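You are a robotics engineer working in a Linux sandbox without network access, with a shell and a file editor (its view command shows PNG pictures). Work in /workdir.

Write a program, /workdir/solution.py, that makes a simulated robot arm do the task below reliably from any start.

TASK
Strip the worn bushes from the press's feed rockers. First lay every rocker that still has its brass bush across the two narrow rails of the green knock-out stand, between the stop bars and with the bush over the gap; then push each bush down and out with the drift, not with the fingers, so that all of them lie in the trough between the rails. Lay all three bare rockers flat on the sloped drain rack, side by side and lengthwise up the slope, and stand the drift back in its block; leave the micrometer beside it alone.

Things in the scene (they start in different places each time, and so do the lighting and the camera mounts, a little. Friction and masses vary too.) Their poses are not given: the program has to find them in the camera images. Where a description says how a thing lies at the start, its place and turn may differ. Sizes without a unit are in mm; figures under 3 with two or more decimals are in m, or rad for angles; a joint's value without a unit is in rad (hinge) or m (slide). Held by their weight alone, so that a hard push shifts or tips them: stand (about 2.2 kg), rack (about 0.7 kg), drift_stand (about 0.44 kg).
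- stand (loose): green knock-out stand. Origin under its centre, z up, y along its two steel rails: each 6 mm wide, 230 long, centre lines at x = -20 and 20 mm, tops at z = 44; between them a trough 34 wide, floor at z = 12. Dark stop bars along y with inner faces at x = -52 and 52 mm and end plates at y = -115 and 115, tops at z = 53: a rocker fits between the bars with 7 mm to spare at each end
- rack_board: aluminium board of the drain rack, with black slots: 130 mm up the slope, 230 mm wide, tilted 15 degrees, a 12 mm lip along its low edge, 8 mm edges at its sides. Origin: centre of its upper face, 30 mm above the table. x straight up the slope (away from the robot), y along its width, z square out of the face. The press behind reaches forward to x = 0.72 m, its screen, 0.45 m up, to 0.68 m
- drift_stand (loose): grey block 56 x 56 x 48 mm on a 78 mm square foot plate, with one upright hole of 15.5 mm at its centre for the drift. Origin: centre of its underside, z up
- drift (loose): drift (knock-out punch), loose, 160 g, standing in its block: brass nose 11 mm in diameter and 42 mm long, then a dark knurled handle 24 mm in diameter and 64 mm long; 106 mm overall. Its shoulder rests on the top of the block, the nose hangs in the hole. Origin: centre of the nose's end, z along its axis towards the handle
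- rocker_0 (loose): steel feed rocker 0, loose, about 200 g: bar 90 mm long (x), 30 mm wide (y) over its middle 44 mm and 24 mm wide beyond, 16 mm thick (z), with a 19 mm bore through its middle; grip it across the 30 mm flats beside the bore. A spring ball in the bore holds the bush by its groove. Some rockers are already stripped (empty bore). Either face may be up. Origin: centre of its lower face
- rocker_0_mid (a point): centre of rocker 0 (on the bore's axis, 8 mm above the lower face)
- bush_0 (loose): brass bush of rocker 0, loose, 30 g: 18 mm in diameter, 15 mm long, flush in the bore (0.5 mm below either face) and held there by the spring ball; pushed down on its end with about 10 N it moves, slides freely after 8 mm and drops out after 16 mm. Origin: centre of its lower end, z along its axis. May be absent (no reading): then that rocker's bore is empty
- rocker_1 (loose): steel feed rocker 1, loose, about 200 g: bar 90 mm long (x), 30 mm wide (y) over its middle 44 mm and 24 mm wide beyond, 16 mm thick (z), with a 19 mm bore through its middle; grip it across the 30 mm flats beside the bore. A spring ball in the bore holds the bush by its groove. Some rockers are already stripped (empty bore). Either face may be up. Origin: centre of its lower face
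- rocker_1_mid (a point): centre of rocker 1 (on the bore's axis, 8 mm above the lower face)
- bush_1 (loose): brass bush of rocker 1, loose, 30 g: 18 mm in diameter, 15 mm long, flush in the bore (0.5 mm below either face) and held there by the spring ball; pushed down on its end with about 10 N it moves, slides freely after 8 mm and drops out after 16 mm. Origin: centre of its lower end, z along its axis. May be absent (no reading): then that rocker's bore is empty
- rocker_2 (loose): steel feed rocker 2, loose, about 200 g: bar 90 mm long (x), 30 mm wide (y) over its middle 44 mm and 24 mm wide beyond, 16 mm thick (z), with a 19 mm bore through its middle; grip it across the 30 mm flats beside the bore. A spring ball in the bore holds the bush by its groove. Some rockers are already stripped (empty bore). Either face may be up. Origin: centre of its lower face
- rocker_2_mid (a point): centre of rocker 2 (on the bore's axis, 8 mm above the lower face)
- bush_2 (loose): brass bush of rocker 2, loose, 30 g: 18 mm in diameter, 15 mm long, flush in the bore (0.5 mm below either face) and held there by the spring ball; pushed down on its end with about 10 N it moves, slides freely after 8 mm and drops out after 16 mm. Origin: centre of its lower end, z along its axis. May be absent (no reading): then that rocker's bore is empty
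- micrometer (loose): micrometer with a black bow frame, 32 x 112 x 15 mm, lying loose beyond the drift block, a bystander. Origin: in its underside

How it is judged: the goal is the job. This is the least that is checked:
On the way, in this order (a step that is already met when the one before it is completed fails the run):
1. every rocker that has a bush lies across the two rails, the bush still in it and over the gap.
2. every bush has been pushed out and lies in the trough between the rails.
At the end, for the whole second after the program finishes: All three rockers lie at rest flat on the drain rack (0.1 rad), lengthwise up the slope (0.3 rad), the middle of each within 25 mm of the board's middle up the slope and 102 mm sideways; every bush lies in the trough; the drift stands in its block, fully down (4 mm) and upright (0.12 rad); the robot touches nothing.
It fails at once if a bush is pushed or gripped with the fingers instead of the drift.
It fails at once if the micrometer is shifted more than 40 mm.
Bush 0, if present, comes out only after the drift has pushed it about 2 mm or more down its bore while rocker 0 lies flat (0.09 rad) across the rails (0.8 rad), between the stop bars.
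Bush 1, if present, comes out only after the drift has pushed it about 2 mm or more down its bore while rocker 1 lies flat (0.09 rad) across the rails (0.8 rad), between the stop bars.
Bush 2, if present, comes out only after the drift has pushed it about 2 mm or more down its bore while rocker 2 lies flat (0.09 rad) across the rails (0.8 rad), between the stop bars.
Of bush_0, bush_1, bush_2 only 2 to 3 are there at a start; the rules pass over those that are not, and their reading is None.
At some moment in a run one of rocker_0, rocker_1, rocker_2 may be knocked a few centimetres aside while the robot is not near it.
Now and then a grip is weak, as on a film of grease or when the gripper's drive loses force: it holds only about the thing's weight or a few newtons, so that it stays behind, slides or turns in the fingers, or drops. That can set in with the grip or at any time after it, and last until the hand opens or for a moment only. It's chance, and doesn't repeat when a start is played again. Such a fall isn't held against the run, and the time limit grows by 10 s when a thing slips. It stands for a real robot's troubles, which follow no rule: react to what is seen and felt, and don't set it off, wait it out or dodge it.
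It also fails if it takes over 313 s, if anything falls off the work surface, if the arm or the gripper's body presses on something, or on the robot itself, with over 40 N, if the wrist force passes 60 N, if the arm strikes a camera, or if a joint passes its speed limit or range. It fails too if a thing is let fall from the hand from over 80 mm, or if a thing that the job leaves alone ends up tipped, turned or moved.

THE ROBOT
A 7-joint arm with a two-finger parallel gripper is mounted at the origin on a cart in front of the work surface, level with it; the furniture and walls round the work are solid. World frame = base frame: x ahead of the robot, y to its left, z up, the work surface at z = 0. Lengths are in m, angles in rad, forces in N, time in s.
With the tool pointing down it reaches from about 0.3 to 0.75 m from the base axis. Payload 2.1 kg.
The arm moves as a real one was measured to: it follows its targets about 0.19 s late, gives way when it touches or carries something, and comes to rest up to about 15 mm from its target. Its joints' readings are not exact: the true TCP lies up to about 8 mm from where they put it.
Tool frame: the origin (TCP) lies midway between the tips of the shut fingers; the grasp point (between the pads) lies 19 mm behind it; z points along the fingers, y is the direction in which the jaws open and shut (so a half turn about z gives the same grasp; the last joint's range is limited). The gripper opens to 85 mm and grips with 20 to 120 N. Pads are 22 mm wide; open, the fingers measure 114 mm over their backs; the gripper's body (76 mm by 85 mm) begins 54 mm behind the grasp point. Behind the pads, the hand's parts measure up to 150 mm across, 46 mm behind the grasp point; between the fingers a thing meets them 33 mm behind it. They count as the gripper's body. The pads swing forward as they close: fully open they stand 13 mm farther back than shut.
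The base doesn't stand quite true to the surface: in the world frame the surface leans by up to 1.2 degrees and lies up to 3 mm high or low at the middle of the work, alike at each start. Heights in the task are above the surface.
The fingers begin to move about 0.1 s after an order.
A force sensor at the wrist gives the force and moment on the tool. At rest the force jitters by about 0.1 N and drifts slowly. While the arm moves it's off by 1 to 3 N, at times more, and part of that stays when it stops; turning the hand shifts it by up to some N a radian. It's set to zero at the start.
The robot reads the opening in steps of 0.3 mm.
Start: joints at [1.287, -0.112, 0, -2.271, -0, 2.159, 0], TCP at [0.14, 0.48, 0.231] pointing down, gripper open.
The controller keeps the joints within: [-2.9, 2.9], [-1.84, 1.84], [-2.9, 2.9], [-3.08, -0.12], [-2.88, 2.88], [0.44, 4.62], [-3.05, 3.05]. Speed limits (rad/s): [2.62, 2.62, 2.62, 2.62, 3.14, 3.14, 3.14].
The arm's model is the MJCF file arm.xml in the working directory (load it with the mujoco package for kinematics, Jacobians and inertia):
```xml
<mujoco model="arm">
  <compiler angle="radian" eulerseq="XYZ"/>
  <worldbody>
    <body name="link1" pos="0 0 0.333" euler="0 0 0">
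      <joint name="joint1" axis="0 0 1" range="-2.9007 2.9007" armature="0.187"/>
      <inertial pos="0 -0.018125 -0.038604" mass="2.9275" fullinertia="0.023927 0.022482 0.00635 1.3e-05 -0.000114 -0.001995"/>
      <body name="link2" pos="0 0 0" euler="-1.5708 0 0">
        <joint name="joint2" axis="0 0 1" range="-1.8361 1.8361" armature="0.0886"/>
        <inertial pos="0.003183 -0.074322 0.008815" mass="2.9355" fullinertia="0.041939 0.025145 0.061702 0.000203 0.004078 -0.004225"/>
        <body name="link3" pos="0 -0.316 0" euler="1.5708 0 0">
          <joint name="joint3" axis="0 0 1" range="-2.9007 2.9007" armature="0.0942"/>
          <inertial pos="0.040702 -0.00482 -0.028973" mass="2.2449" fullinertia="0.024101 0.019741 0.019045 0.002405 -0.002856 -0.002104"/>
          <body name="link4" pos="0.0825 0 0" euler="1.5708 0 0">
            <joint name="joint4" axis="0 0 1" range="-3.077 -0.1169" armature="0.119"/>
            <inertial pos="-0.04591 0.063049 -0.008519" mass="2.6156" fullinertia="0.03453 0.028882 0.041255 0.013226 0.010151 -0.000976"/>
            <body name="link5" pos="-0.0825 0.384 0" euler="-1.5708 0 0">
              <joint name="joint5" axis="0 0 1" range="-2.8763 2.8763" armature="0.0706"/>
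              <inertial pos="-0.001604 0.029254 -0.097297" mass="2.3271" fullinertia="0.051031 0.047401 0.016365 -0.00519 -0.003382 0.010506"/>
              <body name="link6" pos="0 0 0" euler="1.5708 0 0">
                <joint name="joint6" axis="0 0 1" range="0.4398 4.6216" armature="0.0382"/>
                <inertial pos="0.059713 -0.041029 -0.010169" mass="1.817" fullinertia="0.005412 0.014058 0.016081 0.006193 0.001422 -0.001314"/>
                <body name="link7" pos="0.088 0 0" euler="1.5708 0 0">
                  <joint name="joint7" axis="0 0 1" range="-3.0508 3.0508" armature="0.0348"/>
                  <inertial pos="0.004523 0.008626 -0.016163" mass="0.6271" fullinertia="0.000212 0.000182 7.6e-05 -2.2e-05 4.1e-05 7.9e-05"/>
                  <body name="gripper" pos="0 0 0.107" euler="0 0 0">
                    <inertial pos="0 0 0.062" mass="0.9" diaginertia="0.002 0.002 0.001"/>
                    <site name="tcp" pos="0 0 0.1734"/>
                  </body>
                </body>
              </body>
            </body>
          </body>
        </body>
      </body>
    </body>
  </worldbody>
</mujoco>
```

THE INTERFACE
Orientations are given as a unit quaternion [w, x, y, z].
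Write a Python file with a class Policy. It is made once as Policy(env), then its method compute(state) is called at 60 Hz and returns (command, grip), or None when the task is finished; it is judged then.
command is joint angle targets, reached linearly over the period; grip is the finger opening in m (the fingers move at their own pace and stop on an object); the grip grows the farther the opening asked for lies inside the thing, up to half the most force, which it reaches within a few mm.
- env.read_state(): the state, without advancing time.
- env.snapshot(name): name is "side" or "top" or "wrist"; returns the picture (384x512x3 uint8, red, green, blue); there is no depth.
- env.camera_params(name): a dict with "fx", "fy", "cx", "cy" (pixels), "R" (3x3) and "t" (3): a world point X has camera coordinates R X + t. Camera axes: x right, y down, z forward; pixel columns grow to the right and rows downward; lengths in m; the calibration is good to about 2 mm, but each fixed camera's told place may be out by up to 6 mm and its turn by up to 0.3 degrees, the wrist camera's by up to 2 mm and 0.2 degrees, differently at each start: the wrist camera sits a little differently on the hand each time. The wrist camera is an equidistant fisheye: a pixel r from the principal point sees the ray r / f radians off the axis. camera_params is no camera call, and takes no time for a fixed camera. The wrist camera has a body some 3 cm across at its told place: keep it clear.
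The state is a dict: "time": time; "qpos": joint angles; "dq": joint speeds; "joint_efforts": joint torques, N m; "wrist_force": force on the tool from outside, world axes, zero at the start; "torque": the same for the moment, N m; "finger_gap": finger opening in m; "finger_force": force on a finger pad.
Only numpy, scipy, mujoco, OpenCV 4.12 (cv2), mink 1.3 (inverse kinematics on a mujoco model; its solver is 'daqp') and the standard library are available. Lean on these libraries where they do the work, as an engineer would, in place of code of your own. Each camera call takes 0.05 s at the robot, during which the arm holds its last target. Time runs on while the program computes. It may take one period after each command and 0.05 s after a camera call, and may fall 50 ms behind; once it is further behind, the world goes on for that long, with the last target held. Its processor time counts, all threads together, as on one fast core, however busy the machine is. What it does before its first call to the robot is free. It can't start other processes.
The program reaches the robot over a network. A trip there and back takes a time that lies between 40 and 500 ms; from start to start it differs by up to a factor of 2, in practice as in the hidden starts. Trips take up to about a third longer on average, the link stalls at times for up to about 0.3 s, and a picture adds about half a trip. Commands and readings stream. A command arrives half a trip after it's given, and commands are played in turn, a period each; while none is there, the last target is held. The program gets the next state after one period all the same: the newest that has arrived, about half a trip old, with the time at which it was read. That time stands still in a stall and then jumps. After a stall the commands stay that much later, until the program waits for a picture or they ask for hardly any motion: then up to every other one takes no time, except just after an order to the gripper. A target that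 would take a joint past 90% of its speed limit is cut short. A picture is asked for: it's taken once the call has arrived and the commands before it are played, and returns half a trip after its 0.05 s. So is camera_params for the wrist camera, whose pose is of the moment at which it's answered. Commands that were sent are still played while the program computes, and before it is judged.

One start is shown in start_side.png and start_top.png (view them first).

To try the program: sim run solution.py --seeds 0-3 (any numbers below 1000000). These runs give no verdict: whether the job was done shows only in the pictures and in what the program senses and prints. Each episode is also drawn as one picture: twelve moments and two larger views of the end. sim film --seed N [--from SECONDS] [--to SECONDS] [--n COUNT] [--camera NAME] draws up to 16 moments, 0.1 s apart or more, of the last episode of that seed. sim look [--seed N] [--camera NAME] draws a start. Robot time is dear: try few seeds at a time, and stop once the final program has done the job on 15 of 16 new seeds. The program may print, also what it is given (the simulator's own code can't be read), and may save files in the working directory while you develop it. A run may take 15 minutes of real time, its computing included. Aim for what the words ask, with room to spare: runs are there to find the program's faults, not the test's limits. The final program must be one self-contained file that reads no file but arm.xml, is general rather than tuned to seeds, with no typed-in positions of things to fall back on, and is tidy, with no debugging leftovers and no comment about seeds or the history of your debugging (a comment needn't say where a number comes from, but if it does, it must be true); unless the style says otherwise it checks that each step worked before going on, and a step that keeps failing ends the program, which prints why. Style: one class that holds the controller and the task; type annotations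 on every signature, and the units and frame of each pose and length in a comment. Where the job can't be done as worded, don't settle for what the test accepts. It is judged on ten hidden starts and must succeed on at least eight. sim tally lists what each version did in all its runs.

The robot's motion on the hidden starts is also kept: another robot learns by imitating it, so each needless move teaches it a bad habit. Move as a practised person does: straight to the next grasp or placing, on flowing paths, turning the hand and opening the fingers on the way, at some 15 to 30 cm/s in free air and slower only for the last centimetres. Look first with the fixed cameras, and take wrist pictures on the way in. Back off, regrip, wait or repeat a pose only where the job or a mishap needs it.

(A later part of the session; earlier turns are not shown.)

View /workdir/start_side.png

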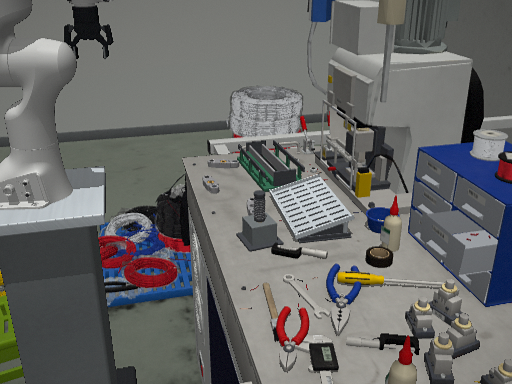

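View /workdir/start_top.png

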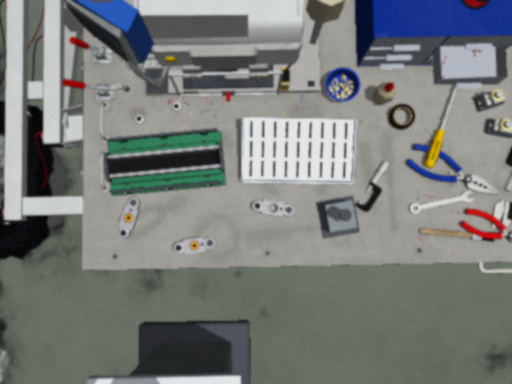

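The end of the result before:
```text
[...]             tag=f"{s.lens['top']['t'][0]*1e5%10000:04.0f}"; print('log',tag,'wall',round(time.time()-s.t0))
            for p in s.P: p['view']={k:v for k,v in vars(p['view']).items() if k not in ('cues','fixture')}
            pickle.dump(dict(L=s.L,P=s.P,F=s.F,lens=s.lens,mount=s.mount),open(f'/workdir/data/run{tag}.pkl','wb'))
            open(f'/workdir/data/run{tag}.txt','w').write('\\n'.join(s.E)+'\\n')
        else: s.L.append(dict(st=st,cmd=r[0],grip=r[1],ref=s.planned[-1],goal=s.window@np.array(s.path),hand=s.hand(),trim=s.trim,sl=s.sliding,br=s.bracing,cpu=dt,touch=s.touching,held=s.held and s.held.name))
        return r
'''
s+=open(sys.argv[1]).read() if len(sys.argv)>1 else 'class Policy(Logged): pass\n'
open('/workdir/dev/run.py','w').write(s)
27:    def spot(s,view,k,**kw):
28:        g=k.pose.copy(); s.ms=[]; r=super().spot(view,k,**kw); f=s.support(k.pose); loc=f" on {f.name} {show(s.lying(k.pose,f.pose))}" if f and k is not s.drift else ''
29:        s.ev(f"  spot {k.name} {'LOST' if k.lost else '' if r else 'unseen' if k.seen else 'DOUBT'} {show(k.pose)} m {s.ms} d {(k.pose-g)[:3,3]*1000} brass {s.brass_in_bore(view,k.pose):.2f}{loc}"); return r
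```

```bash
cd /workdir; export OMP_NUM_THREADS=1; sed -i "s/r=super().spot(view,k,\*\*kw);/super().spot(view,k,**kw); r=k.seen and not np.allclose(k.pose,g);/" dev/mk.py; awk 'length>118{print FNR": "$0}' solution.py; python dev/mk.py; python dev/mock.py "(1,3,14)" 2>&1 | tail -20; python dev/t4.py 1 10 2>&1 | tail -12; python dev/t5.py 2>&1 | tail; sim tally
```

```text
262:         """Extend the path straight to a hand pose at a speed in m/s; False if `until` (default: never) cut it short."""
Stopped: all is put away, but only 0 of 3 bushes are seen in the trough.
log 1068 wall 4
1 time 42.2 max joint speed 1.75 []
Stopped: all is put away, but only 0 of 3 bushes are seen in the trough.
log 1068 wall 5
3 time 41.8 max joint speed 1.11 []
Stopped: all is put away, but only 0 of 2 bushes are seen in the trough.
log 1068 wall 4
14 time 39.3 max joint speed 1.87 []
0 [ 0.5 -0.3] 4 t 3.7 v 1.6199999999999999 ok False [' 22.47   grasp None'] {'there was no room for the fingers', 'it slipped out'} [0. 0. 0.]
1 [ 0.4 -0.2] 162 t 4.0 v 1.74 ok False [' 22.00   grasp None'] {'there was no room for the fingers', 'it slipped out'} [0. 0. 0.]
2 [ 0.4 -0.1] 118 t 7.6 v 1.68 ok True [" 16.73   grasp ('[ 418.3 -132.1    8.6] [118.   32.7   0. ]', '[ 3.4 -0.  -2.2] [ -0.  -57.3  -0. ]', np.float64(0.046))"] {'it slipped out'} [ 66.3 -57.3   0. ]
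3 [ 0.5 -0.1] -170 t 9.2 v 2.2199999999999998 ok True [" 20.78   grasp ('[ 467.6 -134.4    8.6] [-170.1   32.7    0. ]', '[ 3.4  0.  -2.2] [ -0.  -57.3   0. ]', np.float64(0.046))"] {'it slipped out'} [-111.8  -57.3    0. ]
4 [ 0.5 -0.2] -61 t 3.9 v 1.14 ok False [' 21.02   grasp None'] {'there was no room for the fingers', 'it slipped out'} [0. 0. 0.]
5 [ 0.4 -0.2] -17 t 7.2 v 2.2199999999999998 ok True [" 15.50   grasp ('[ 376.7 -188.1    8.6] [-16.7  32.7   0. ]', '[ 3.4 -0.  -2.2] [ -0.  -57.3   0. ]', np.float64(0.046))"] {'it slipped out'} [  3.2 -57.3   0. ]
6 [ 0.4 -0.1] -107 t 8.2 v 1.5599999999999998 ok True [" 21.00   grasp ('[397.3 -47.8   8.6] [-106.8   32.7    0. ]', '[ 3.4  0.  -2.2] [  0.  -57.3  -0. ]', np.float64(0.046))"] {'it slipped out'} [-116.2  -57.3    0. ]
7 [0.4 0. ] -79 t 7.8 v 1.6199999999999999 ok True [" 19.97   grasp ('[427.7  43.7   8.3] [-79.1  21.2   0. ]', '[ 3.7  0.  -1.4] [ -0.  -68.8  -0. ]', np.float64(0.046))"] {'it slipped out'} [-93.9 -68.8   0. ]
8 [ 0.5 -0.1] 166 t 8.9 v 2.2199999999999998 ok True [" 21.18   grasp ('[ 463.6 -134.     8.6] [-13.8 -32.7   0. ]', '[ 3.4 -0.  -2.2] [180.   57.3   0. ]', np.float64(0.046))"] {'it slipped out', 'it has moved'} [-134.8   57.3    0. ]
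9 [0.4 0. ] -80 t 8.2 v 1.68 ok True [" 16.03   grasp ('[382.1  40.1   8.6] [-80.3  32.7   0. ]', '[ 3.4  0.  -2.2] [ -0.  -57.3   0. ]', np.float64(0.046))"] {'it slipped out'} [-88.6 -57.3  -0. ]
a/run8380 ['[587.1  77.5  30. ] [132.9   0.   34.4]', '[551.2  75.4  30. ] [68.8  0.  34.4]', '[631.5  64.8  30. ] [27.5 34.4  0. ]'] 
  -> [587.5  75.8  56.1] [-46.1   9.8  -5.7] 0.55 0.9 3.1 [0.55, 0.55, 0.55, 0.54, 0.53, 0.53, 0.52, 0.49, 0.45, 0.39, 0.38, 0.37]
a/run8978 ['[ 558.9 -277.4   30. ] [82.5 34.4 90. ]', '[ 569.2 -217.5   30. ] [160.4   0.   34.4]'] 
  -> [ 562.5 -275.1   21.5] [-102.2  -17.4  -90.3] 0.53 1.0 2.5 [0.53, 0.52, 0.5, 0.49, 0.49, 0.49, 0.47, 0.47, 0.47, 0.46, 0.45, 0.43]
a/run1327 ['[ 572.2 -127.8   30. ] [91.7 63.   0. ]', '[ 565.9 -227.    30. ] [-98.7  63.    0. ]'] 
  -> [ 569.6 -128.9   61.8] [91.6 63.7  2.3] 0.49 1.0 1.1 [0.49, 0.48, 0.48, 0.48, 0.48, 0.41, 0.41, 0.41, 0.39, 0.39, 0.37, 0.36]
a/run1005 ['[611.9 -52.4  30. ] [151.3  40.1   0. ]', '[580.4 -35.6  30. ] [-25.4  63.    0. ]', '[601.4  82.   30. ] [87.1 90.   0. ]'] 
  -> [603.8 -39.4  84.3] [165.2  44.9   0. ] 0.26 1.0 1.2 [0.26, 0.25, 0.25, 0.25, 0.24, 0.24, 0.24, 0.23, 0.22, 0.22, 0.21, 0.21]
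v2_1068 ['[606.6 -18.9  30. ] [ 4.6  0.  90. ]', '[590.   53.5  30. ] [ 4.6  0.  34.4]', '[608.6  22.5  30. ] [64.2  0.   0. ]'] 
  -> [614.4 -16.1   6.2] [-178.9   18.6  -82.5] 0.4 1.1 2.8 [0.4, 0.39, 0.38, 0.37, 0.35, 0.34, 0.32, 0.31, 0.31, 0.31, 0.29, 0.26]
version 1, dev/probe0.py: 4 runs, on seeds 0-3; peak wrist force 0 N, highest fall 0 mm, largest shift of a thing to be left alone 0 mm
version 2, dev/probe1.py: 1 runs, on seeds 0; peak wrist force 1 N, highest fall 0 mm, largest shift of a thing to be left alone 0 mm
version 3, dev/run.py: 1 runs, on seeds 0; peak wrist force 10 N, highest fall 15 mm, largest shift of a thing to be left alone 0 mm
version 4, dev/run.py: 4 runs, on seeds 1-4; peak wrist force 25 N, highest fall 13 mm, largest shift of a thing to be left alone 42 mm
version 5, dev/run.py: 1 runs, on seeds 1; peak wrist force 2 N, highest fall 0 mm, largest shift of a thing to be left alone 0 mm
version 6, dev/run.py: 1 runs, on seeds 1; peak wrist force 16 N, highest fall 15 mm, largest shift of a thing to be left alone 0 mm
version 7, dev/run.py: 2 runs, on seeds 1,3; peak wrist force 7 N, highest fall 13 mm, largest shift of a thing to be left alone 0 mm
version 8, dev/run.py: 4 runs, on seeds 5-8; peak wrist force 15 N, highest fall 742 mm, largest shift of a thing to be left alone 0 mm
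version 9, dev/run.py: 4 runs, on seeds 9-12; peak wrist force 7 N, highest fall 15 mm, largest shift of a thing to be left alone 0 mm
version 10, dev/run.py: 2 runs, on seeds 13-14; peak wrist force 10 N, highest fall 10 mm, largest shift of a thing to be left alone 0 mm
version 11, dev/run.py: 3 runs, on seeds 15-17; peak wrist force 7 N, highest fall 15 mm, largest shift of a thing to be left alone 0 mm
version 12, dev/run.py: 3 runs, on seeds 18-20; peak wrist force 6 N, highest fall 12 mm, largest shift of a thing to be left alone 0 mm
The program as it stands hasn't run.
```

```bash
cd /workdir; export OMP_NUM_THREADS=1; python - <<'EOF'
s=open('solution.py').read()
a='''"""Extend the path straight to a hand pose at a speed in m/s; False if `until` (default: never) cut it short."""'''
b='''"""Extend the path straight to a hand pose; False if `until` (by default never true) cut it short."""'''
assert a in s
open('solution.py','w').write(s.replace(a,b))
EOF
cat dev/t4.py | head -40; diff <(python - <<'EOF'
import ast
print(ast.unparse(ast.parse(open('/workdir/old/solution_before_tidy.py').read())))
EOF
) <(python - <<'EOF'
import ast
print(ast.unparse(ast.parse(open('/workdir/solution.py').read())))
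EOF
) | grep -v '"""' | cut -c1-220
```

```text
from mock import *
import io,contextlib
rng=np.random.default_rng(int(sys.argv[1]))
for n in range(int(sys.argv[2])):
    yaw=rng.uniform(-np.pi,np.pi); xy=(rng.uniform(.36,.5),rng.uniform(-.35,0.05)); done=[]
    def hook(P):
        if P.held is P.drift and not done:
            done.append(P.state['time']); P.w=0
            def nd():
                P.held=None; P.load=0; P.drift.pose=P.pose((*xy,.012),yaw,np.pi/2); P.drift.seen=False
            P.note_drop=nd
        if done and P.held is None and P.in_block() and P.drift.seen and P.state['time']>done[0]+2: P.steps=iter(())
    with contextlib.redirect_stdout(io.StringIO()) as o: P=run(n,hook,False)
    q=np.array([x['ref'] for x in P.L]); g=np.array([x['goal'] for x in P.L]); 
    print(n,np.round(xy,2),round(np.degrees(yaw)),'t',round(P.state['time']-done[0],1),'v',abs(np.diff(q,axis=0)).max().round(3)*60,'ok',P.in_block(),[l for l in P.E if 'grasp' in l][-1:],set(l[15:] for l in P.E if 'TROUBLE' in l), np.degrees(g[-1,3:]))
4c4,5
< A pose is a 4x4 matrix, in the world (robot base) frame unless a comment says otherwise.
---
> A pose is a 4x4 matrix, in the world (robot base) frame unless a comment says otherwise;
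> offsets written after `pose @` are in that pose's own frame.
231c232
---
418c419,420
<         return self.turned(np.vstack([self.rocker_face if facing else self.rocker_tips, self.rocker_rim, far_rim]), over)
---
>         edges = np.vstack([self.rocker_face if facing else self.rocker_tips, self.rocker_rim, far_rim])
>         return self.turned(edges, over)
588c590
<         `spread` is the expected error of the pose along and about its own axes.
---
>         `spread` is the expected error of the pose along (m) and about (rad) its own axes.
597c599,600
<                 change = np.linalg.solve(jacobian.T * robust @ jacobian + np.eye(6), jacobian.T * robust @ shift - moved)
---
>                 weighted = jacobian.T * robust
>                 change = np.linalg.solve(weighted @ jacobian + np.eye(6), weighted @ shift - moved)
654c657,658
<         self.block.pose, score = max((self.search(view, self.block_shape, plate, 0.008, self.yaws(-0.04, 0.04, 0.04))[0] for plate, _ in plates), key=lambda hit: hit[1])
---
>         blocks = [self.search(view, self.block_shape, plate, 0.008, self.yaws(-0.04, 0.04, 0.04))[0] for plate, _ in plates]
>         self.block.pose, score = max(blocks, key=lambda hit: hit[1])
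688c692
<     def spot(self, view: View, thing: Thing, sought: bool=False) -> bool:
---
>     def spot(self, view: View, thing: Thing, sought: bool=False) -> None:
727d730
<         return found
747,748c750,751
<             pads = self.pose((0, 0, 0.02 if thing is self.drift else 0.006))
<             slips = [self.pose((0, 0, -slide)) @ pads @ self.pose(pitch=turn) @ np.linalg.inv(pads) @ self.grasp.in_hand for slide in np.arange(0, 0.045 if thing is self.drift else 0.013, 0.006) for turn in np.arange(-
---
>             pads = 0.02 if thing is self.drift else 0.006
>             slips = [self.pose((0, 0, pads - slide), pitch=turn) @ self.pose((0, 0, -pads)) @ self.grasp.in_hand for slide in np.arange(0, 0.045 if thing is self.drift else 0.013, 0.006) for turn in np.arange(-1.2, 1.2
860c863,864
<         moving = np.isin(self.solids.geom_bodyid[self.layout.contact.geom], [self.solids.body(name).id for name in movers])
---
>         pairs = self.solids.geom_bodyid[self.layout.contact.geom]
>         moving = np.isin(pairs, [self.solids.body(name).id for name in movers])
883c887
---
926c930
---
952c956,957
<             for yaw, (pitch, roll) in itertools.product((0, np.pi / 2), {(slant, 0), (-slant, 0), (0, slant), (0, -slant)}):
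---
>             leans = [(slant, 0), (-slant, 0), (0, slant), (0, -slant)] if slant else [(0, 0)]
>             for yaw, (pitch, roll) in itertools.product((0, np.pi / 2), leans):
971c976,977
<         return max((distance * direction for distance in (0.012, 0.02, 0.03, 0.045) for direction in directions), key=merit)
---
>         offsets = [distance * direction for distance in (0.012, 0.02, 0.03, 0.045) for direction in directions]
>         return max(offsets, key=merit)
1112c1118,1119
<                 yield from self.travel(self.shifted(self.waypoint(), fixture.pose[:3, :3] @ (0.04, -np.sign(y) * 0.06, 0.02)))
---
>                 sidestep = (0.04, -np.copysign(0.06, y), 0.02)
>                 yield from self.travel(self.shifted(self.waypoint(), fixture.pose[:3, :3] @ sidestep))
1141a1149
1177a1186
1271c1280
<                     return f'Stopped: all is put away, but only {count} of {bushes} bushes are to be seen in the trough.'
---
>                     return f'Stopped: all is put away, but only {count} of {bushes} bushes are seen in the trough.'
```

```bash
cd /workdir; md5sum solution.py; cat dev/ends.py; time sim run solution.py --seeds 100-103
```

```text
387031228b32d5fff8c2d8828c99d5bb  solution.py
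import sys,cv2,numpy as np
ims=[]
for f in sys.argv[1:]:
    im=cv2.imread(f)[675:]; a=np.hstack([im[120:330,0:600],im[80:290,640:1140]]); cv2.putText(a,f.split('_')[-1][:-4],(5,25),0,.8,(0,255,255),2); ims.append(a)
cv2.imwrite('m.png',np.vstack(ims))
seed 100: ran (57.96 s, 0.46 s of it while the program computed)
  peaks (forces smoothed over 0.04 s; joint_speed as a share of its limit): {'wrist_N': 8.09, 'joint_speed': 0.43}
  printed:
    36.5 s, lay rocker 2: the grip is weak
    38.7 s, lay rocker 2: put it back for a better grip
    Done: the bushes are in the trough, the rockers on the rack and the drift in its block.
seed 101: ran (51.11 s, 0.55 s of it while the program computed)
  peaks (forces smoothed over 0.04 s; joint_speed as a share of its limit): {'wrist_N': 5.24, 'joint_speed': 0.43}
  printed:
    Done: the bushes are in the trough, the rockers on the rack and the drift in its block.
seed 102: ran (60.83 s, 1.21 s of it while the program computed)
  peaks (forces smoothed over 0.04 s; joint_speed as a share of its limit): {'wrist_N': 8.29, 'joint_speed': 0.49}
  printed:
    9.1 s, pick rocker 2: it has moved
    15.2 s, pick rocker 2: there was no room for the fingers
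    Done: the bushes are in the trough, the rockers on the rack and the drift in its block.
seed 103: ran (60.79 s, 0.64 s of it while the program computed)
  peaks (forces smoothed over 0.04 s; joint_speed as a share of its limit): {'wrist_N': 5.64, 'joint_speed': 0.5}
  printed:
    23.5 s, punch rocker 2: the grip is weak
    Done: the bushes are in the trough, the rockers on the rack and the drift in its block.
seed 100 drawn, picture: /workdir/pics/film_34_100.png
seed 101 drawn, picture: /workdir/pics/film_34_101.png
seed 102 drawn, picture: /workdir/pics/film_34_102.png
seed 103 drawn, picture: /workdir/pics/film_34_103.png
4 run

real	6m14.508s
user	0m0.063s
sys	0m0.018s
```

```bash
cd /workdir; python dev/ends.py pics/film_34_{100,101,102,103}.png
```

View /workdir/m.png

View /workdir/pics/film_34_102.png

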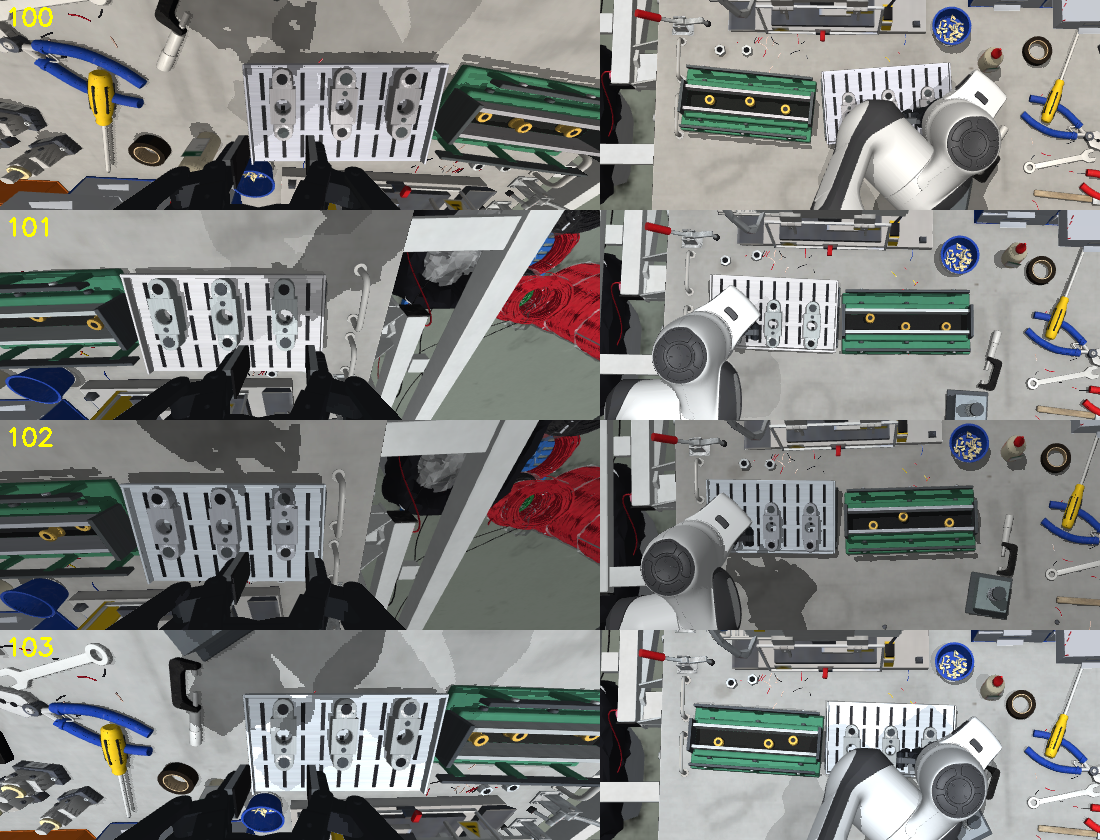

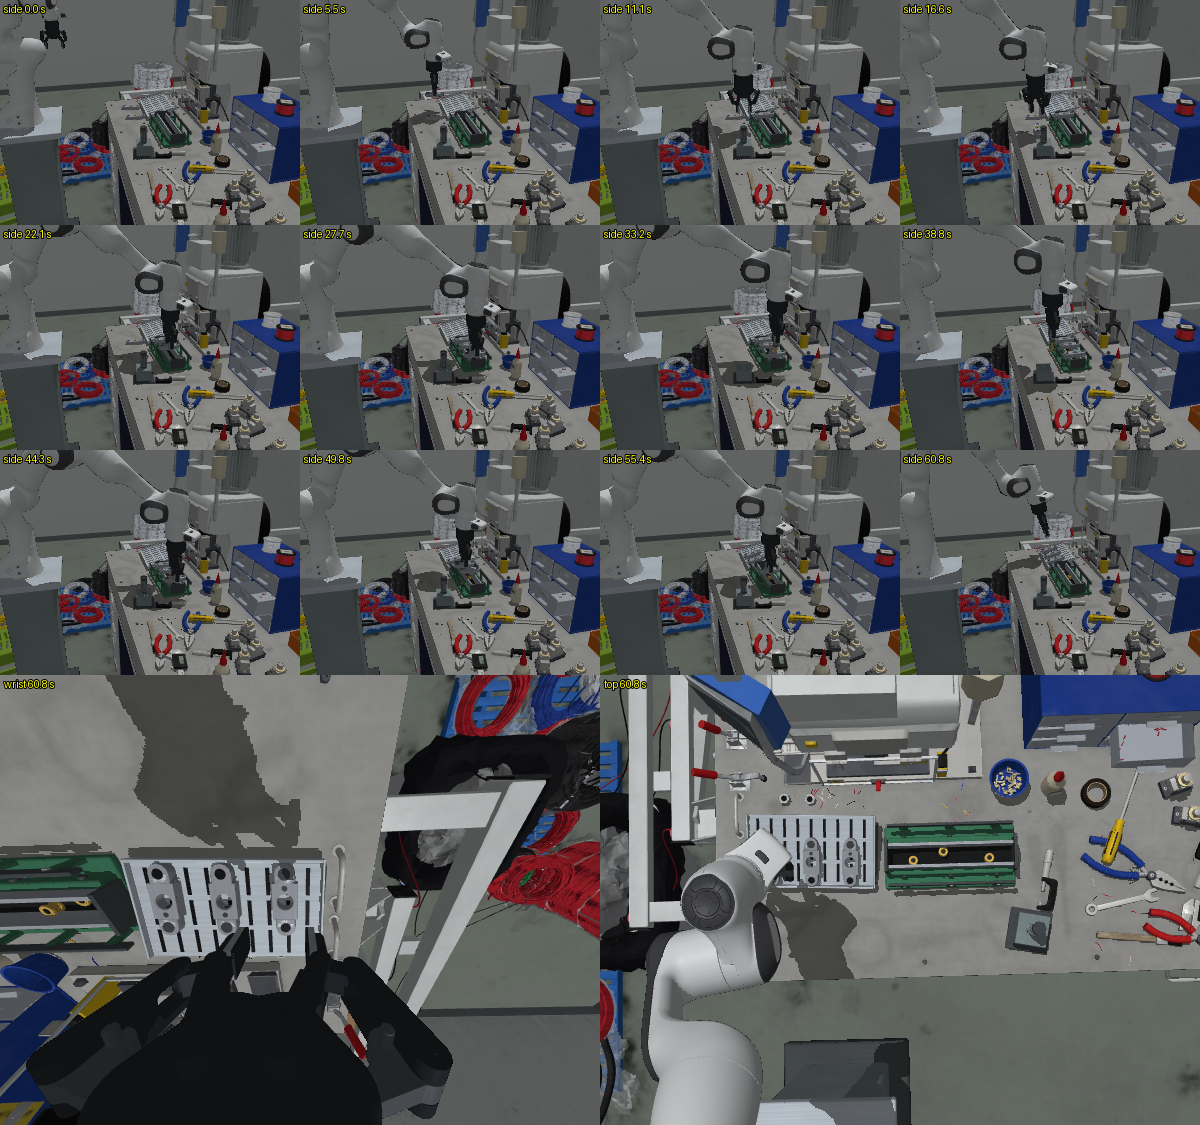

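```bash
cd /workdir; cat > dev/ends.py <<'EOF'
import sys,cv2,numpy as np
ims=[]
for f in sys.argv[1:]:
    full=cv2.imread(f); im=full[675:]
    side=cv2.resize(full[510:630,1000:1130],(260,240),interpolation=cv2.INTER_CUBIC)
    a=np.hstack([im[110:350,0:600],im[80:320,640:1140],side]); cv2.putText(a,f.split('_')[-1][:-4],(5,25),0,.8,(0,255,255),2); ims.append(a)
cv2.imwrite('m.png',np.vstack(ims))
EOF
python dev/ends.py pics/film_34_{100,101,102,103}.png; cp m.png m0.png; sim run solution.py --seeds 104-107
```

View /workdir/m0.png

```text
seed 104: ran (56.78 s, 0.71 s of it while the program computed)
  peaks (forces smoothed over 0.04 s; joint_speed as a share of its limit): {'wrist_N': 7.65, 'joint_speed': 0.52}
  printed:
    41.0 s, lay rocker 2: the grip is weak
    42.6 s, lay rocker 2: put it back for a better grip
    Done: the bushes are in the trough, the rockers on the rack and the drift in its block.
seed 105: ran (49.38 s, 0.47 s of it while the program computed)
  peaks (forces smoothed over 0.04 s; joint_speed as a share of its limit): {'wrist_N': 5.05, 'joint_speed': 0.49}
  printed:
    37.3 s, lay rocker 1: the grip is weak
    41.1 s, pick rocker 2: it has moved
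    Done: the bushes are in the trough, the rockers on the rack and the drift in its block.
seed 106: ran (54.68 s, 0.65 s of it while the program computed)
  peaks (forces smoothed over 0.04 s; joint_speed as a share of its limit): {'wrist_N': 7.01, 'joint_speed': 0.5}
  printed:
    4.7 s, lay rocker 1: the grip is weak
    5.1 s, lay rocker 1: it slipped out
    Done: the bushes are in the trough, the rockers on the rack and the drift in its block.
seed 107: ran (47.55 s, 0.42 s of it while the program computed)
  peaks (forces smoothed over 0.04 s; joint_speed as a share of its limit): {'wrist_N': 6.13, 'joint_speed': 0.42}
  printed:
    32.5 s, lay rocker 2: the grip is weak
    34.5 s, lay rocker 2: put it back for a better grip
    Done: the bushes are in the trough, the rockers on the rack and the drift in its block.
seed 104 drawn, picture: /workdir/pics/film_38_104.png
seed 105 drawn, picture: /workdir/pics/film_38_105.png
seed 106 drawn, picture: /workdir/pics/film_38_106.png
seed 107 drawn, picture: /workdir/pics/film_38_107.png
4 run
```

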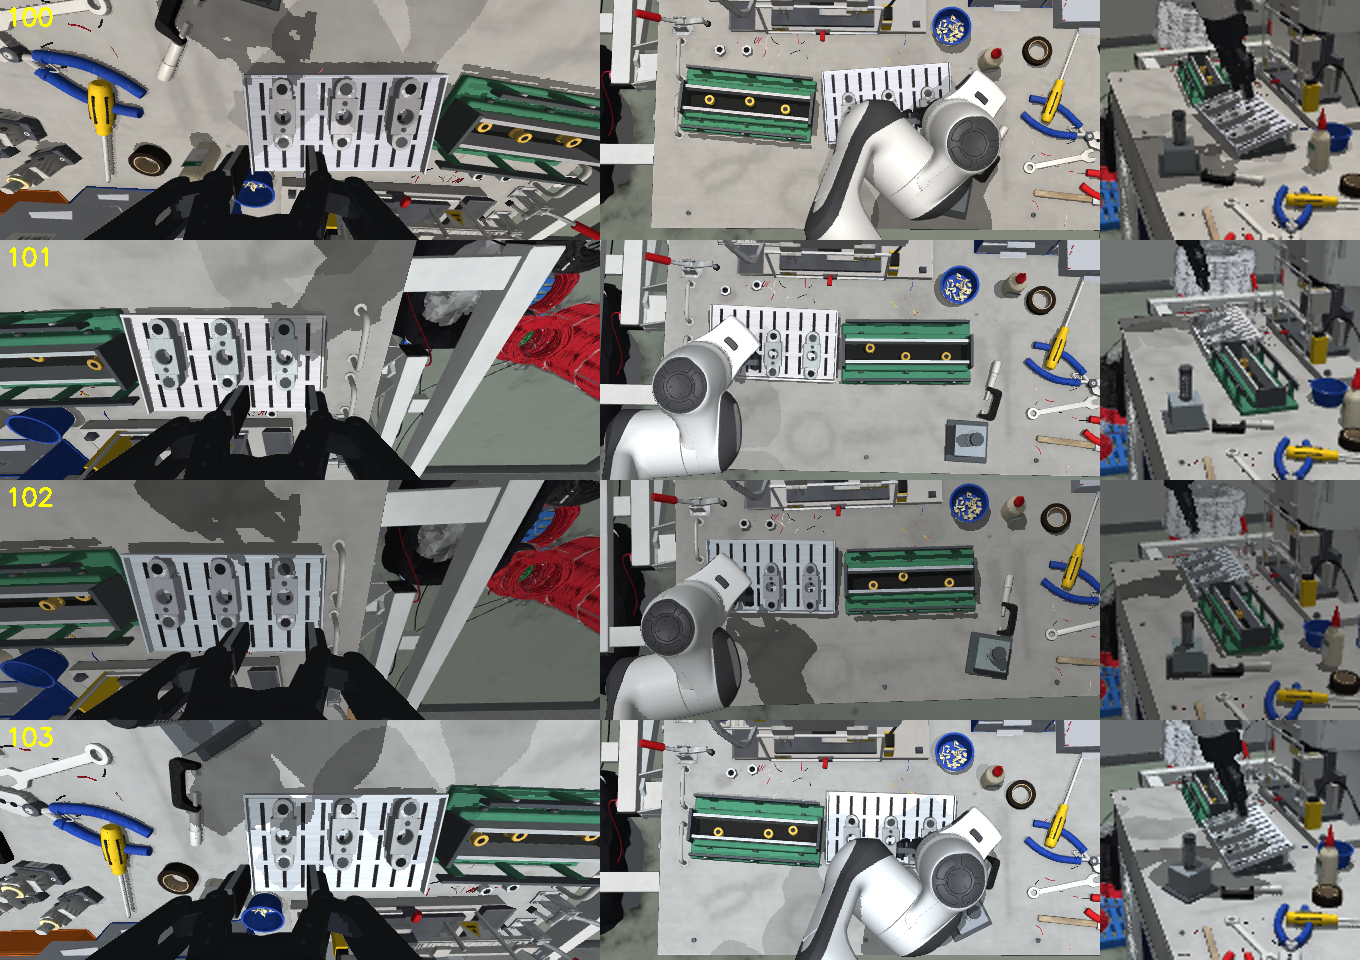

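```bash
cd /workdir; python dev/ends.py pics/film_38_{104,105,106,107}.png; cp m.png m0.png; sim run solution.py --seeds 108-111
```

View /workdir/m0.png

```text
seed 108: ran (43.26 s, 0.53 s of it while the program computed)
  peaks (forces smoothed over 0.04 s; joint_speed as a share of its limit): {'wrist_N': 6.04, 'joint_speed': 0.43}
  printed:
    Done: the bushes are in the trough, the rockers on the rack and the drift in its block.
seed 109: ran (52.61 s, 0.64 s of it while the program computed)
  peaks (forces smoothed over 0.04 s; joint_speed as a share of its limit): {'wrist_N': 6.25, 'joint_speed': 0.44}
  printed:
    20.6 s, punch rocker 1: the grip is weak
    21.2 s, return drift: it slipped out
    Done: the bushes are in the trough, the rockers on the rack and the drift in its block.
seed 110: ran (47.05 s, 0.37 s of it while the program computed)
  peaks (forces smoothed over 0.04 s; joint_speed as a share of its limit): {'wrist_N': 6.94, 'joint_speed': 0.4}
  printed:
    15.4 s, punch rocker 2: the grip is weak
    Done: the bushes are in the trough, the rockers on the rack and the drift in its block.
seed 111: ran (56.13 s, 0.69 s of it while the program computed)
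  peaks (forces smoothed over 0.04 s; joint_speed as a share of its limit): {'wrist_N': 5.59, 'joint_speed': 0.48}
  printed:
    Done: the bushes are in the trough, the rockers on the rack and the drift in its block.
seed 108 drawn, picture: /workdir/pics/film_42_108.png
seed 109 drawn, picture: /workdir/pics/film_42_109.png
seed 110 drawn, picture: /workdir/pics/film_42_110.png
seed 111 drawn, picture: /workdir/pics/film_42_111.png
4 run
```

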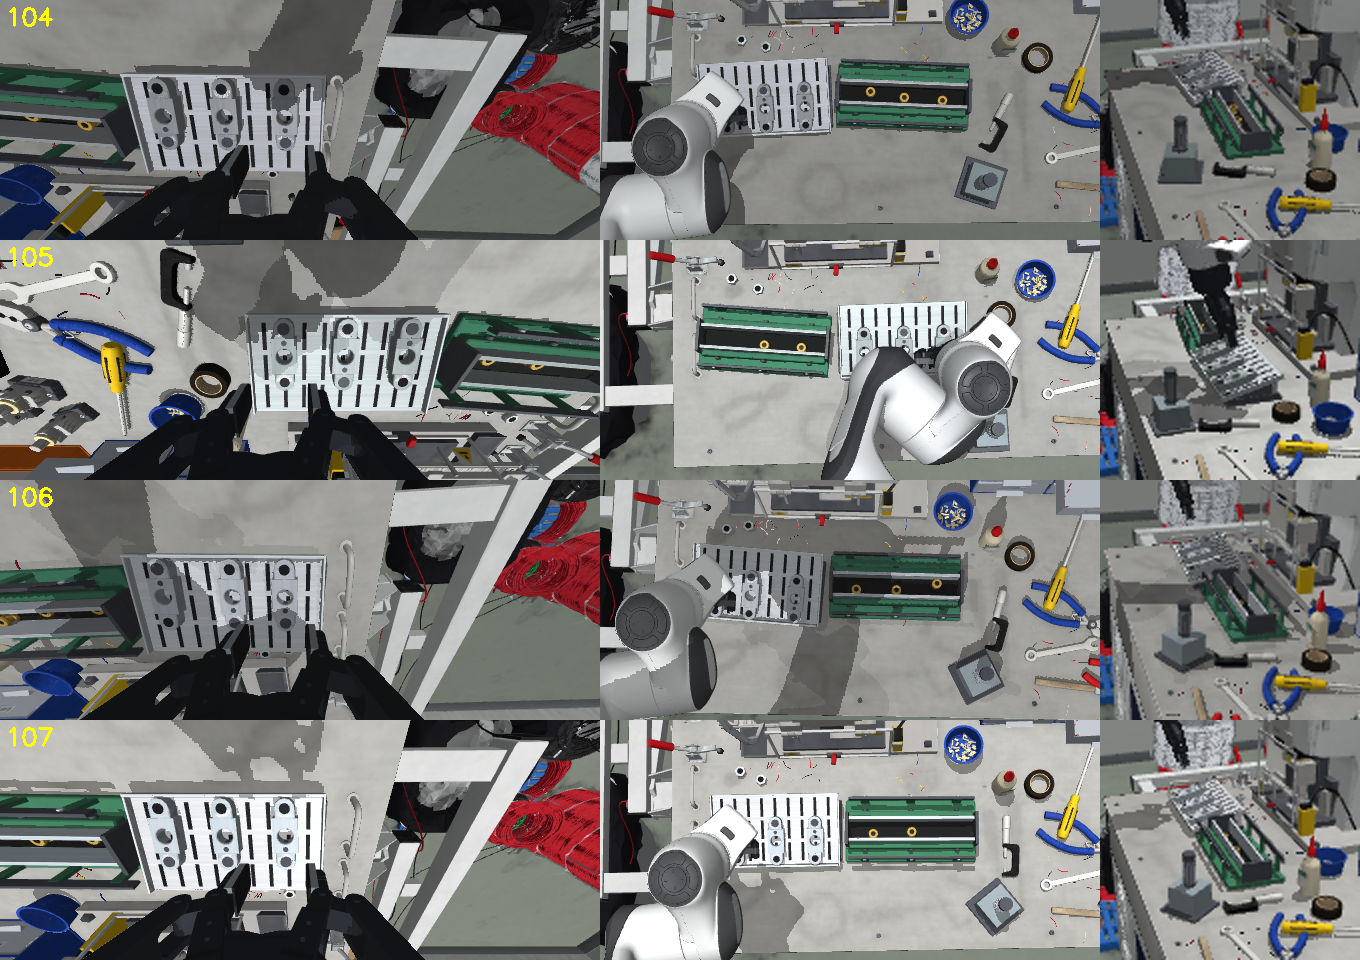

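```bash
cd /workdir; python dev/ends.py pics/film_42_{108,109,110,111}.png; cp m.png m0.png; sim run solution.py --seeds 112-115
```

View /workdir/m0.png

```text
seed 112: ran (48.08 s, 0.44 s of it while the program computed)
  peaks (forces smoothed over 0.04 s; joint_speed as a share of its limit): {'wrist_N': 5.86, 'joint_speed': 0.5}
  printed:
    Done: the bushes are in the trough, the rockers on the rack and the drift in its block.
seed 113: ran (52.47 s, 0.56 s of it while the program computed)
  peaks (forces smoothed over 0.04 s; joint_speed as a share of its limit): {'wrist_N': 5.39, 'joint_speed': 0.51}
  printed:
    Done: the bushes are in the trough, the rockers on the rack and the drift in its block.
seed 114: ran (52.03 s, 0.57 s of it while the program computed)
  peaks (forces smoothed over 0.04 s; joint_speed as a share of its limit): {'wrist_N': 5.89, 'joint_speed': 0.46}
  printed:
    13.8 s, pick rocker 3: it has moved
    Done: the bushes are in the trough, the rockers on the rack and the drift in its block.
seed 115: ran (59.17 s, 1.58 s of it while the program computed)
  peaks (forces smoothed over 0.04 s; joint_speed as a share of its limit): {'wrist_N': 5.43, 'joint_speed': 0.53}
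  printed:
    31.1 s, lay rocker 2: the grip is weak
    31.3 s, lay rocker 2: it slipped out
    37.0 s, pick rocker 1: it is not where it was
    37.5 s, pick rocker 1: it is not where it was
    Done: the bushes are in the trough, the rockers on the rack and the drift in its block.
seed 112 drawn, picture: /workdir/pics/film_46_112.png
seed 113 drawn, picture: /workdir/pics/film_46_113.png
seed 114 drawn, picture: /workdir/pics/film_46_114.png
seed 115 drawn, picture: /workdir/pics/film_46_115.png
4 run
```

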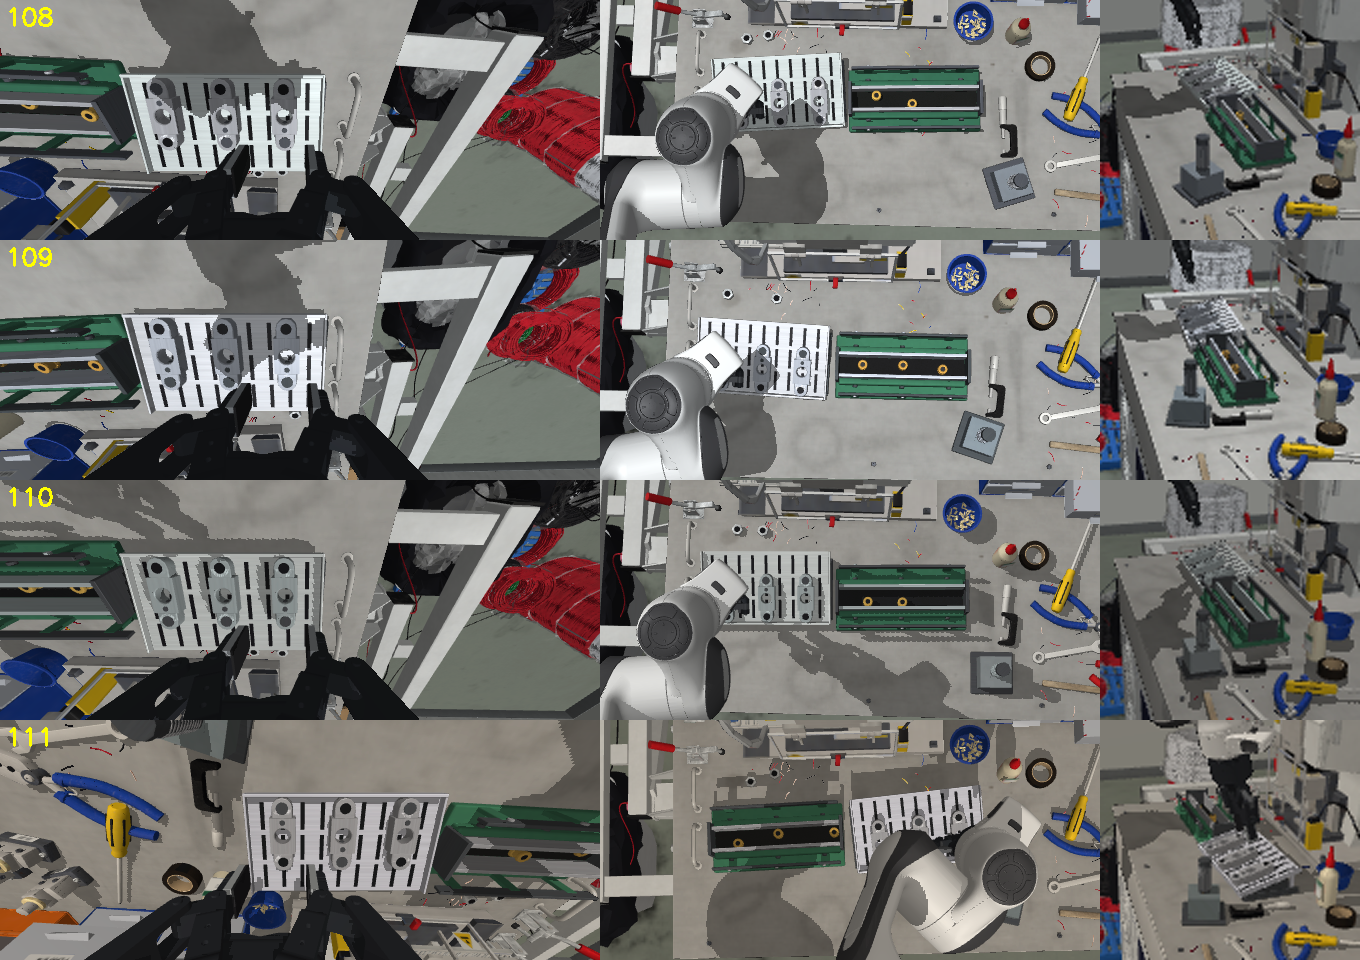

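```bash
cd /workdir; python dev/ends.py pics/film_46_{112,113,114,115}.png; sim tally | tail -4; md5sum solution.py; sim film --seed 115 --from 29 --to 52 --n 16 --camera wrist
```

View /workdir/m.png

```text
version 10, dev/run.py: 2 runs, on seeds 13-14; peak wrist force 10 N, highest fall 10 mm, largest shift of a thing to be left alone 0 mm
version 11, dev/run.py: 3 runs, on seeds 15-17; peak wrist force 7 N, highest fall 15 mm, largest shift of a thing to be left alone 0 mm
version 12, dev/run.py: 3 runs, on seeds 18-20; peak wrist force 6 N, highest fall 12 mm, largest shift of a thing to be left alone 0 mm
version 13, solution.py as it stands: 16 runs, on seeds 100-115; peak wrist force 8 N, highest fall 15 mm, largest shift of a thing to be left alone 0 mm
387031228b32d5fff8c2d8828c99d5bb  solution.py
picture: /workdir/pics/part_1_115.png
```

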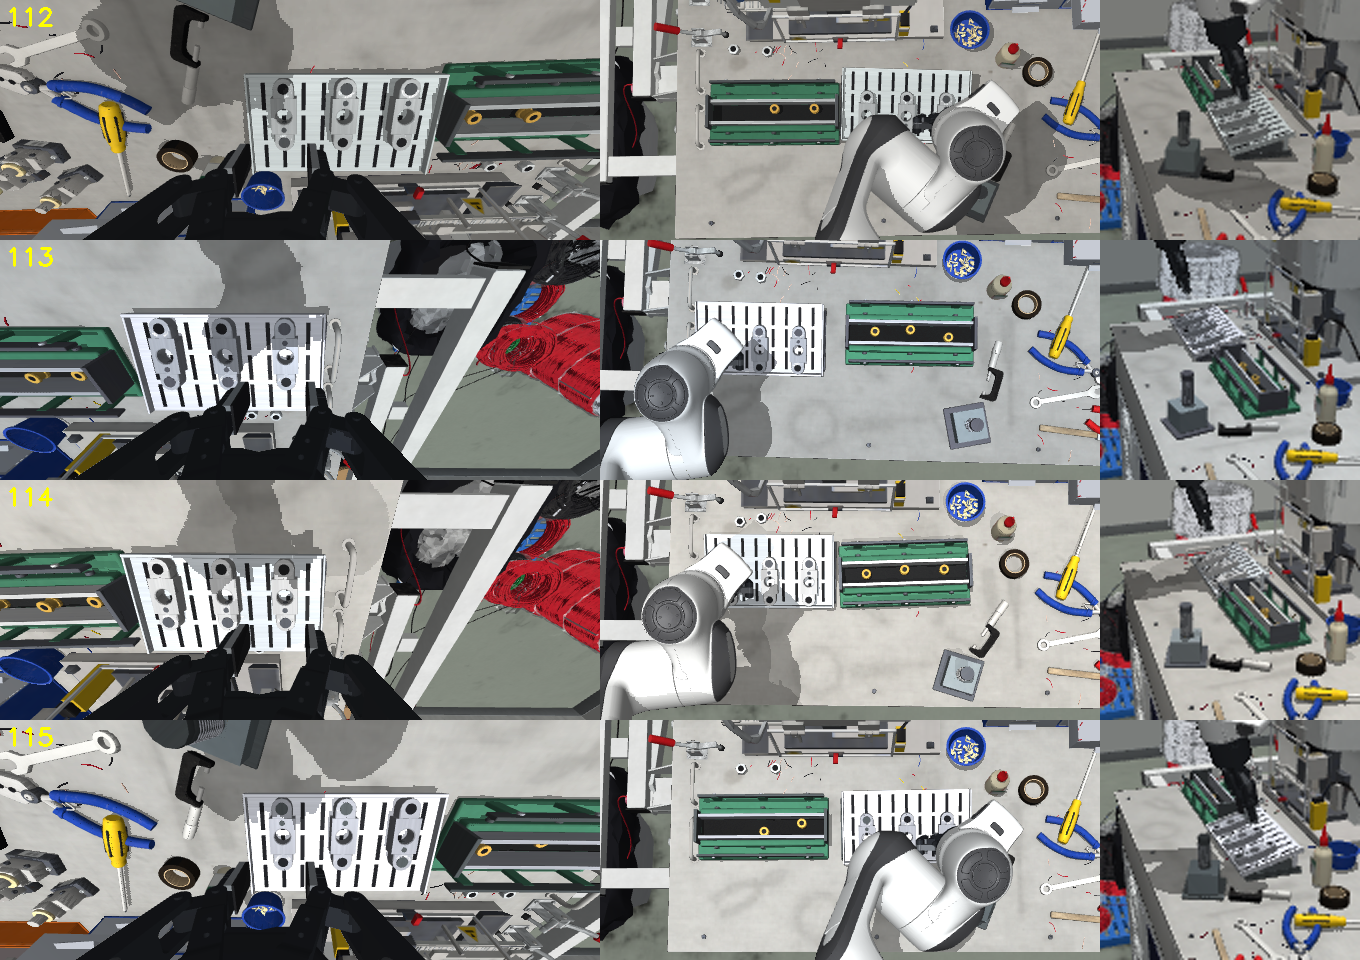

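View /workdir/pics/part_1_115.png

```bash
cd /workdir; grep -nE "seed|debug|TODO|open\(|pickle|print\(" solution.py; python - <<'EOF'
import ast
t=ast.parse(open('solution.py').read())
print('classes',[n.name for n in ast.walk(t) if isinstance(n,ast.ClassDef)])
for n in ast.walk(t):
    if isinstance(n,ast.FunctionDef):
        if n.returns is None or any(a.annotation is None for a in n.args.args if a.arg!='self'): print('unannotated',n.name)
names={n.id for n in ast.walk(t) if isinstance(n,ast.Name) and isinstance(n.ctx,ast.Load)}|{n.attr for n in ast.walk(t) if isinstance(n,ast.Attribute) and isinstance(n.ctx,ast.Load)}
print('unused',[n.name for n in ast.walk(t) if isinstance(n,ast.FunctionDef) and n.name not in names], {n.attr for n in ast.walk(t) if isinstance(n,ast.Attribute) and isinstance(n.ctx,ast.Store)}-names, {n.id for n in ast.walk(t) if isinstance(n,ast.Name) and isinstance(n.ctx,ast.Store)}-names)
EOF
```

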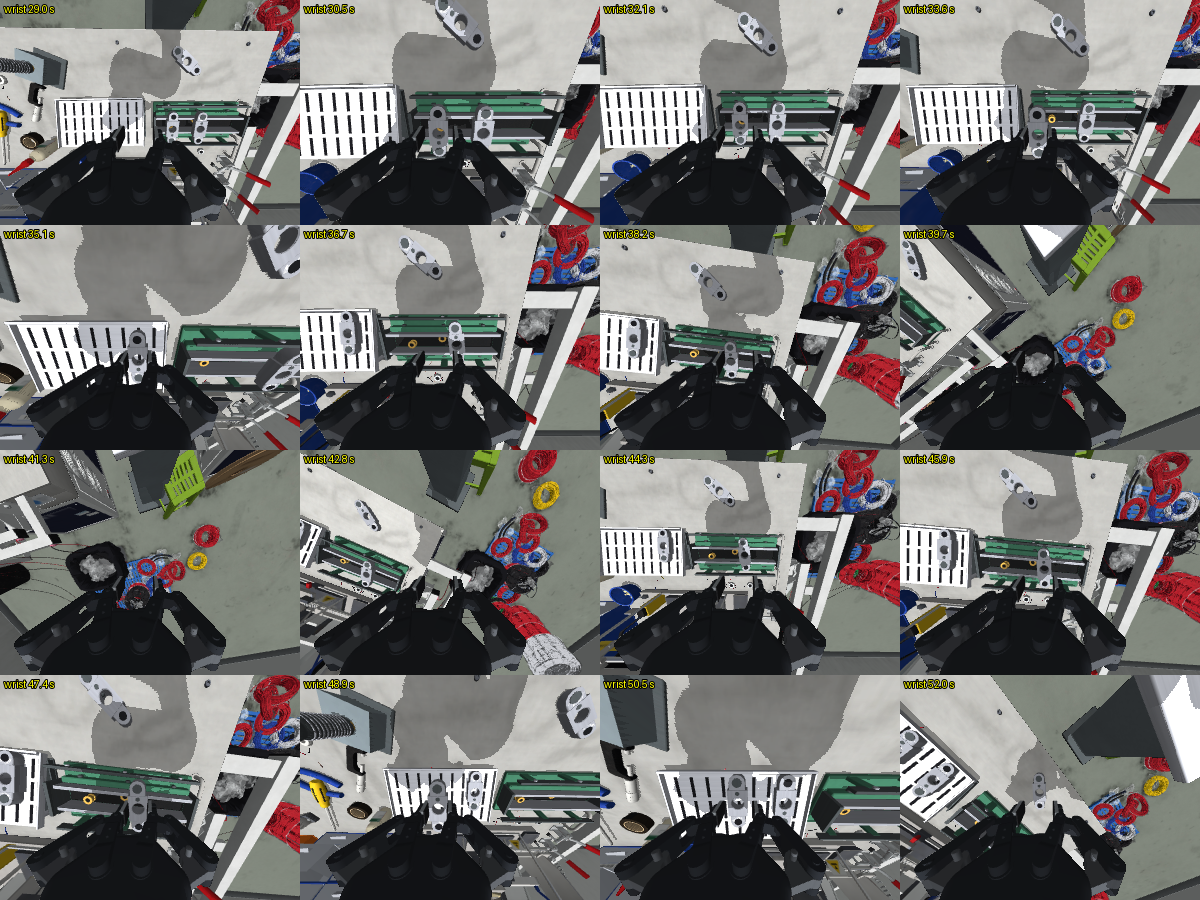

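```text
137:            print(end.value)
1411:                print(f"{self.state['time']:.1f} s, {name}: {trouble}")
classes ['Policy']
unused ['__init__', 'compute'] set() {'_'}
```

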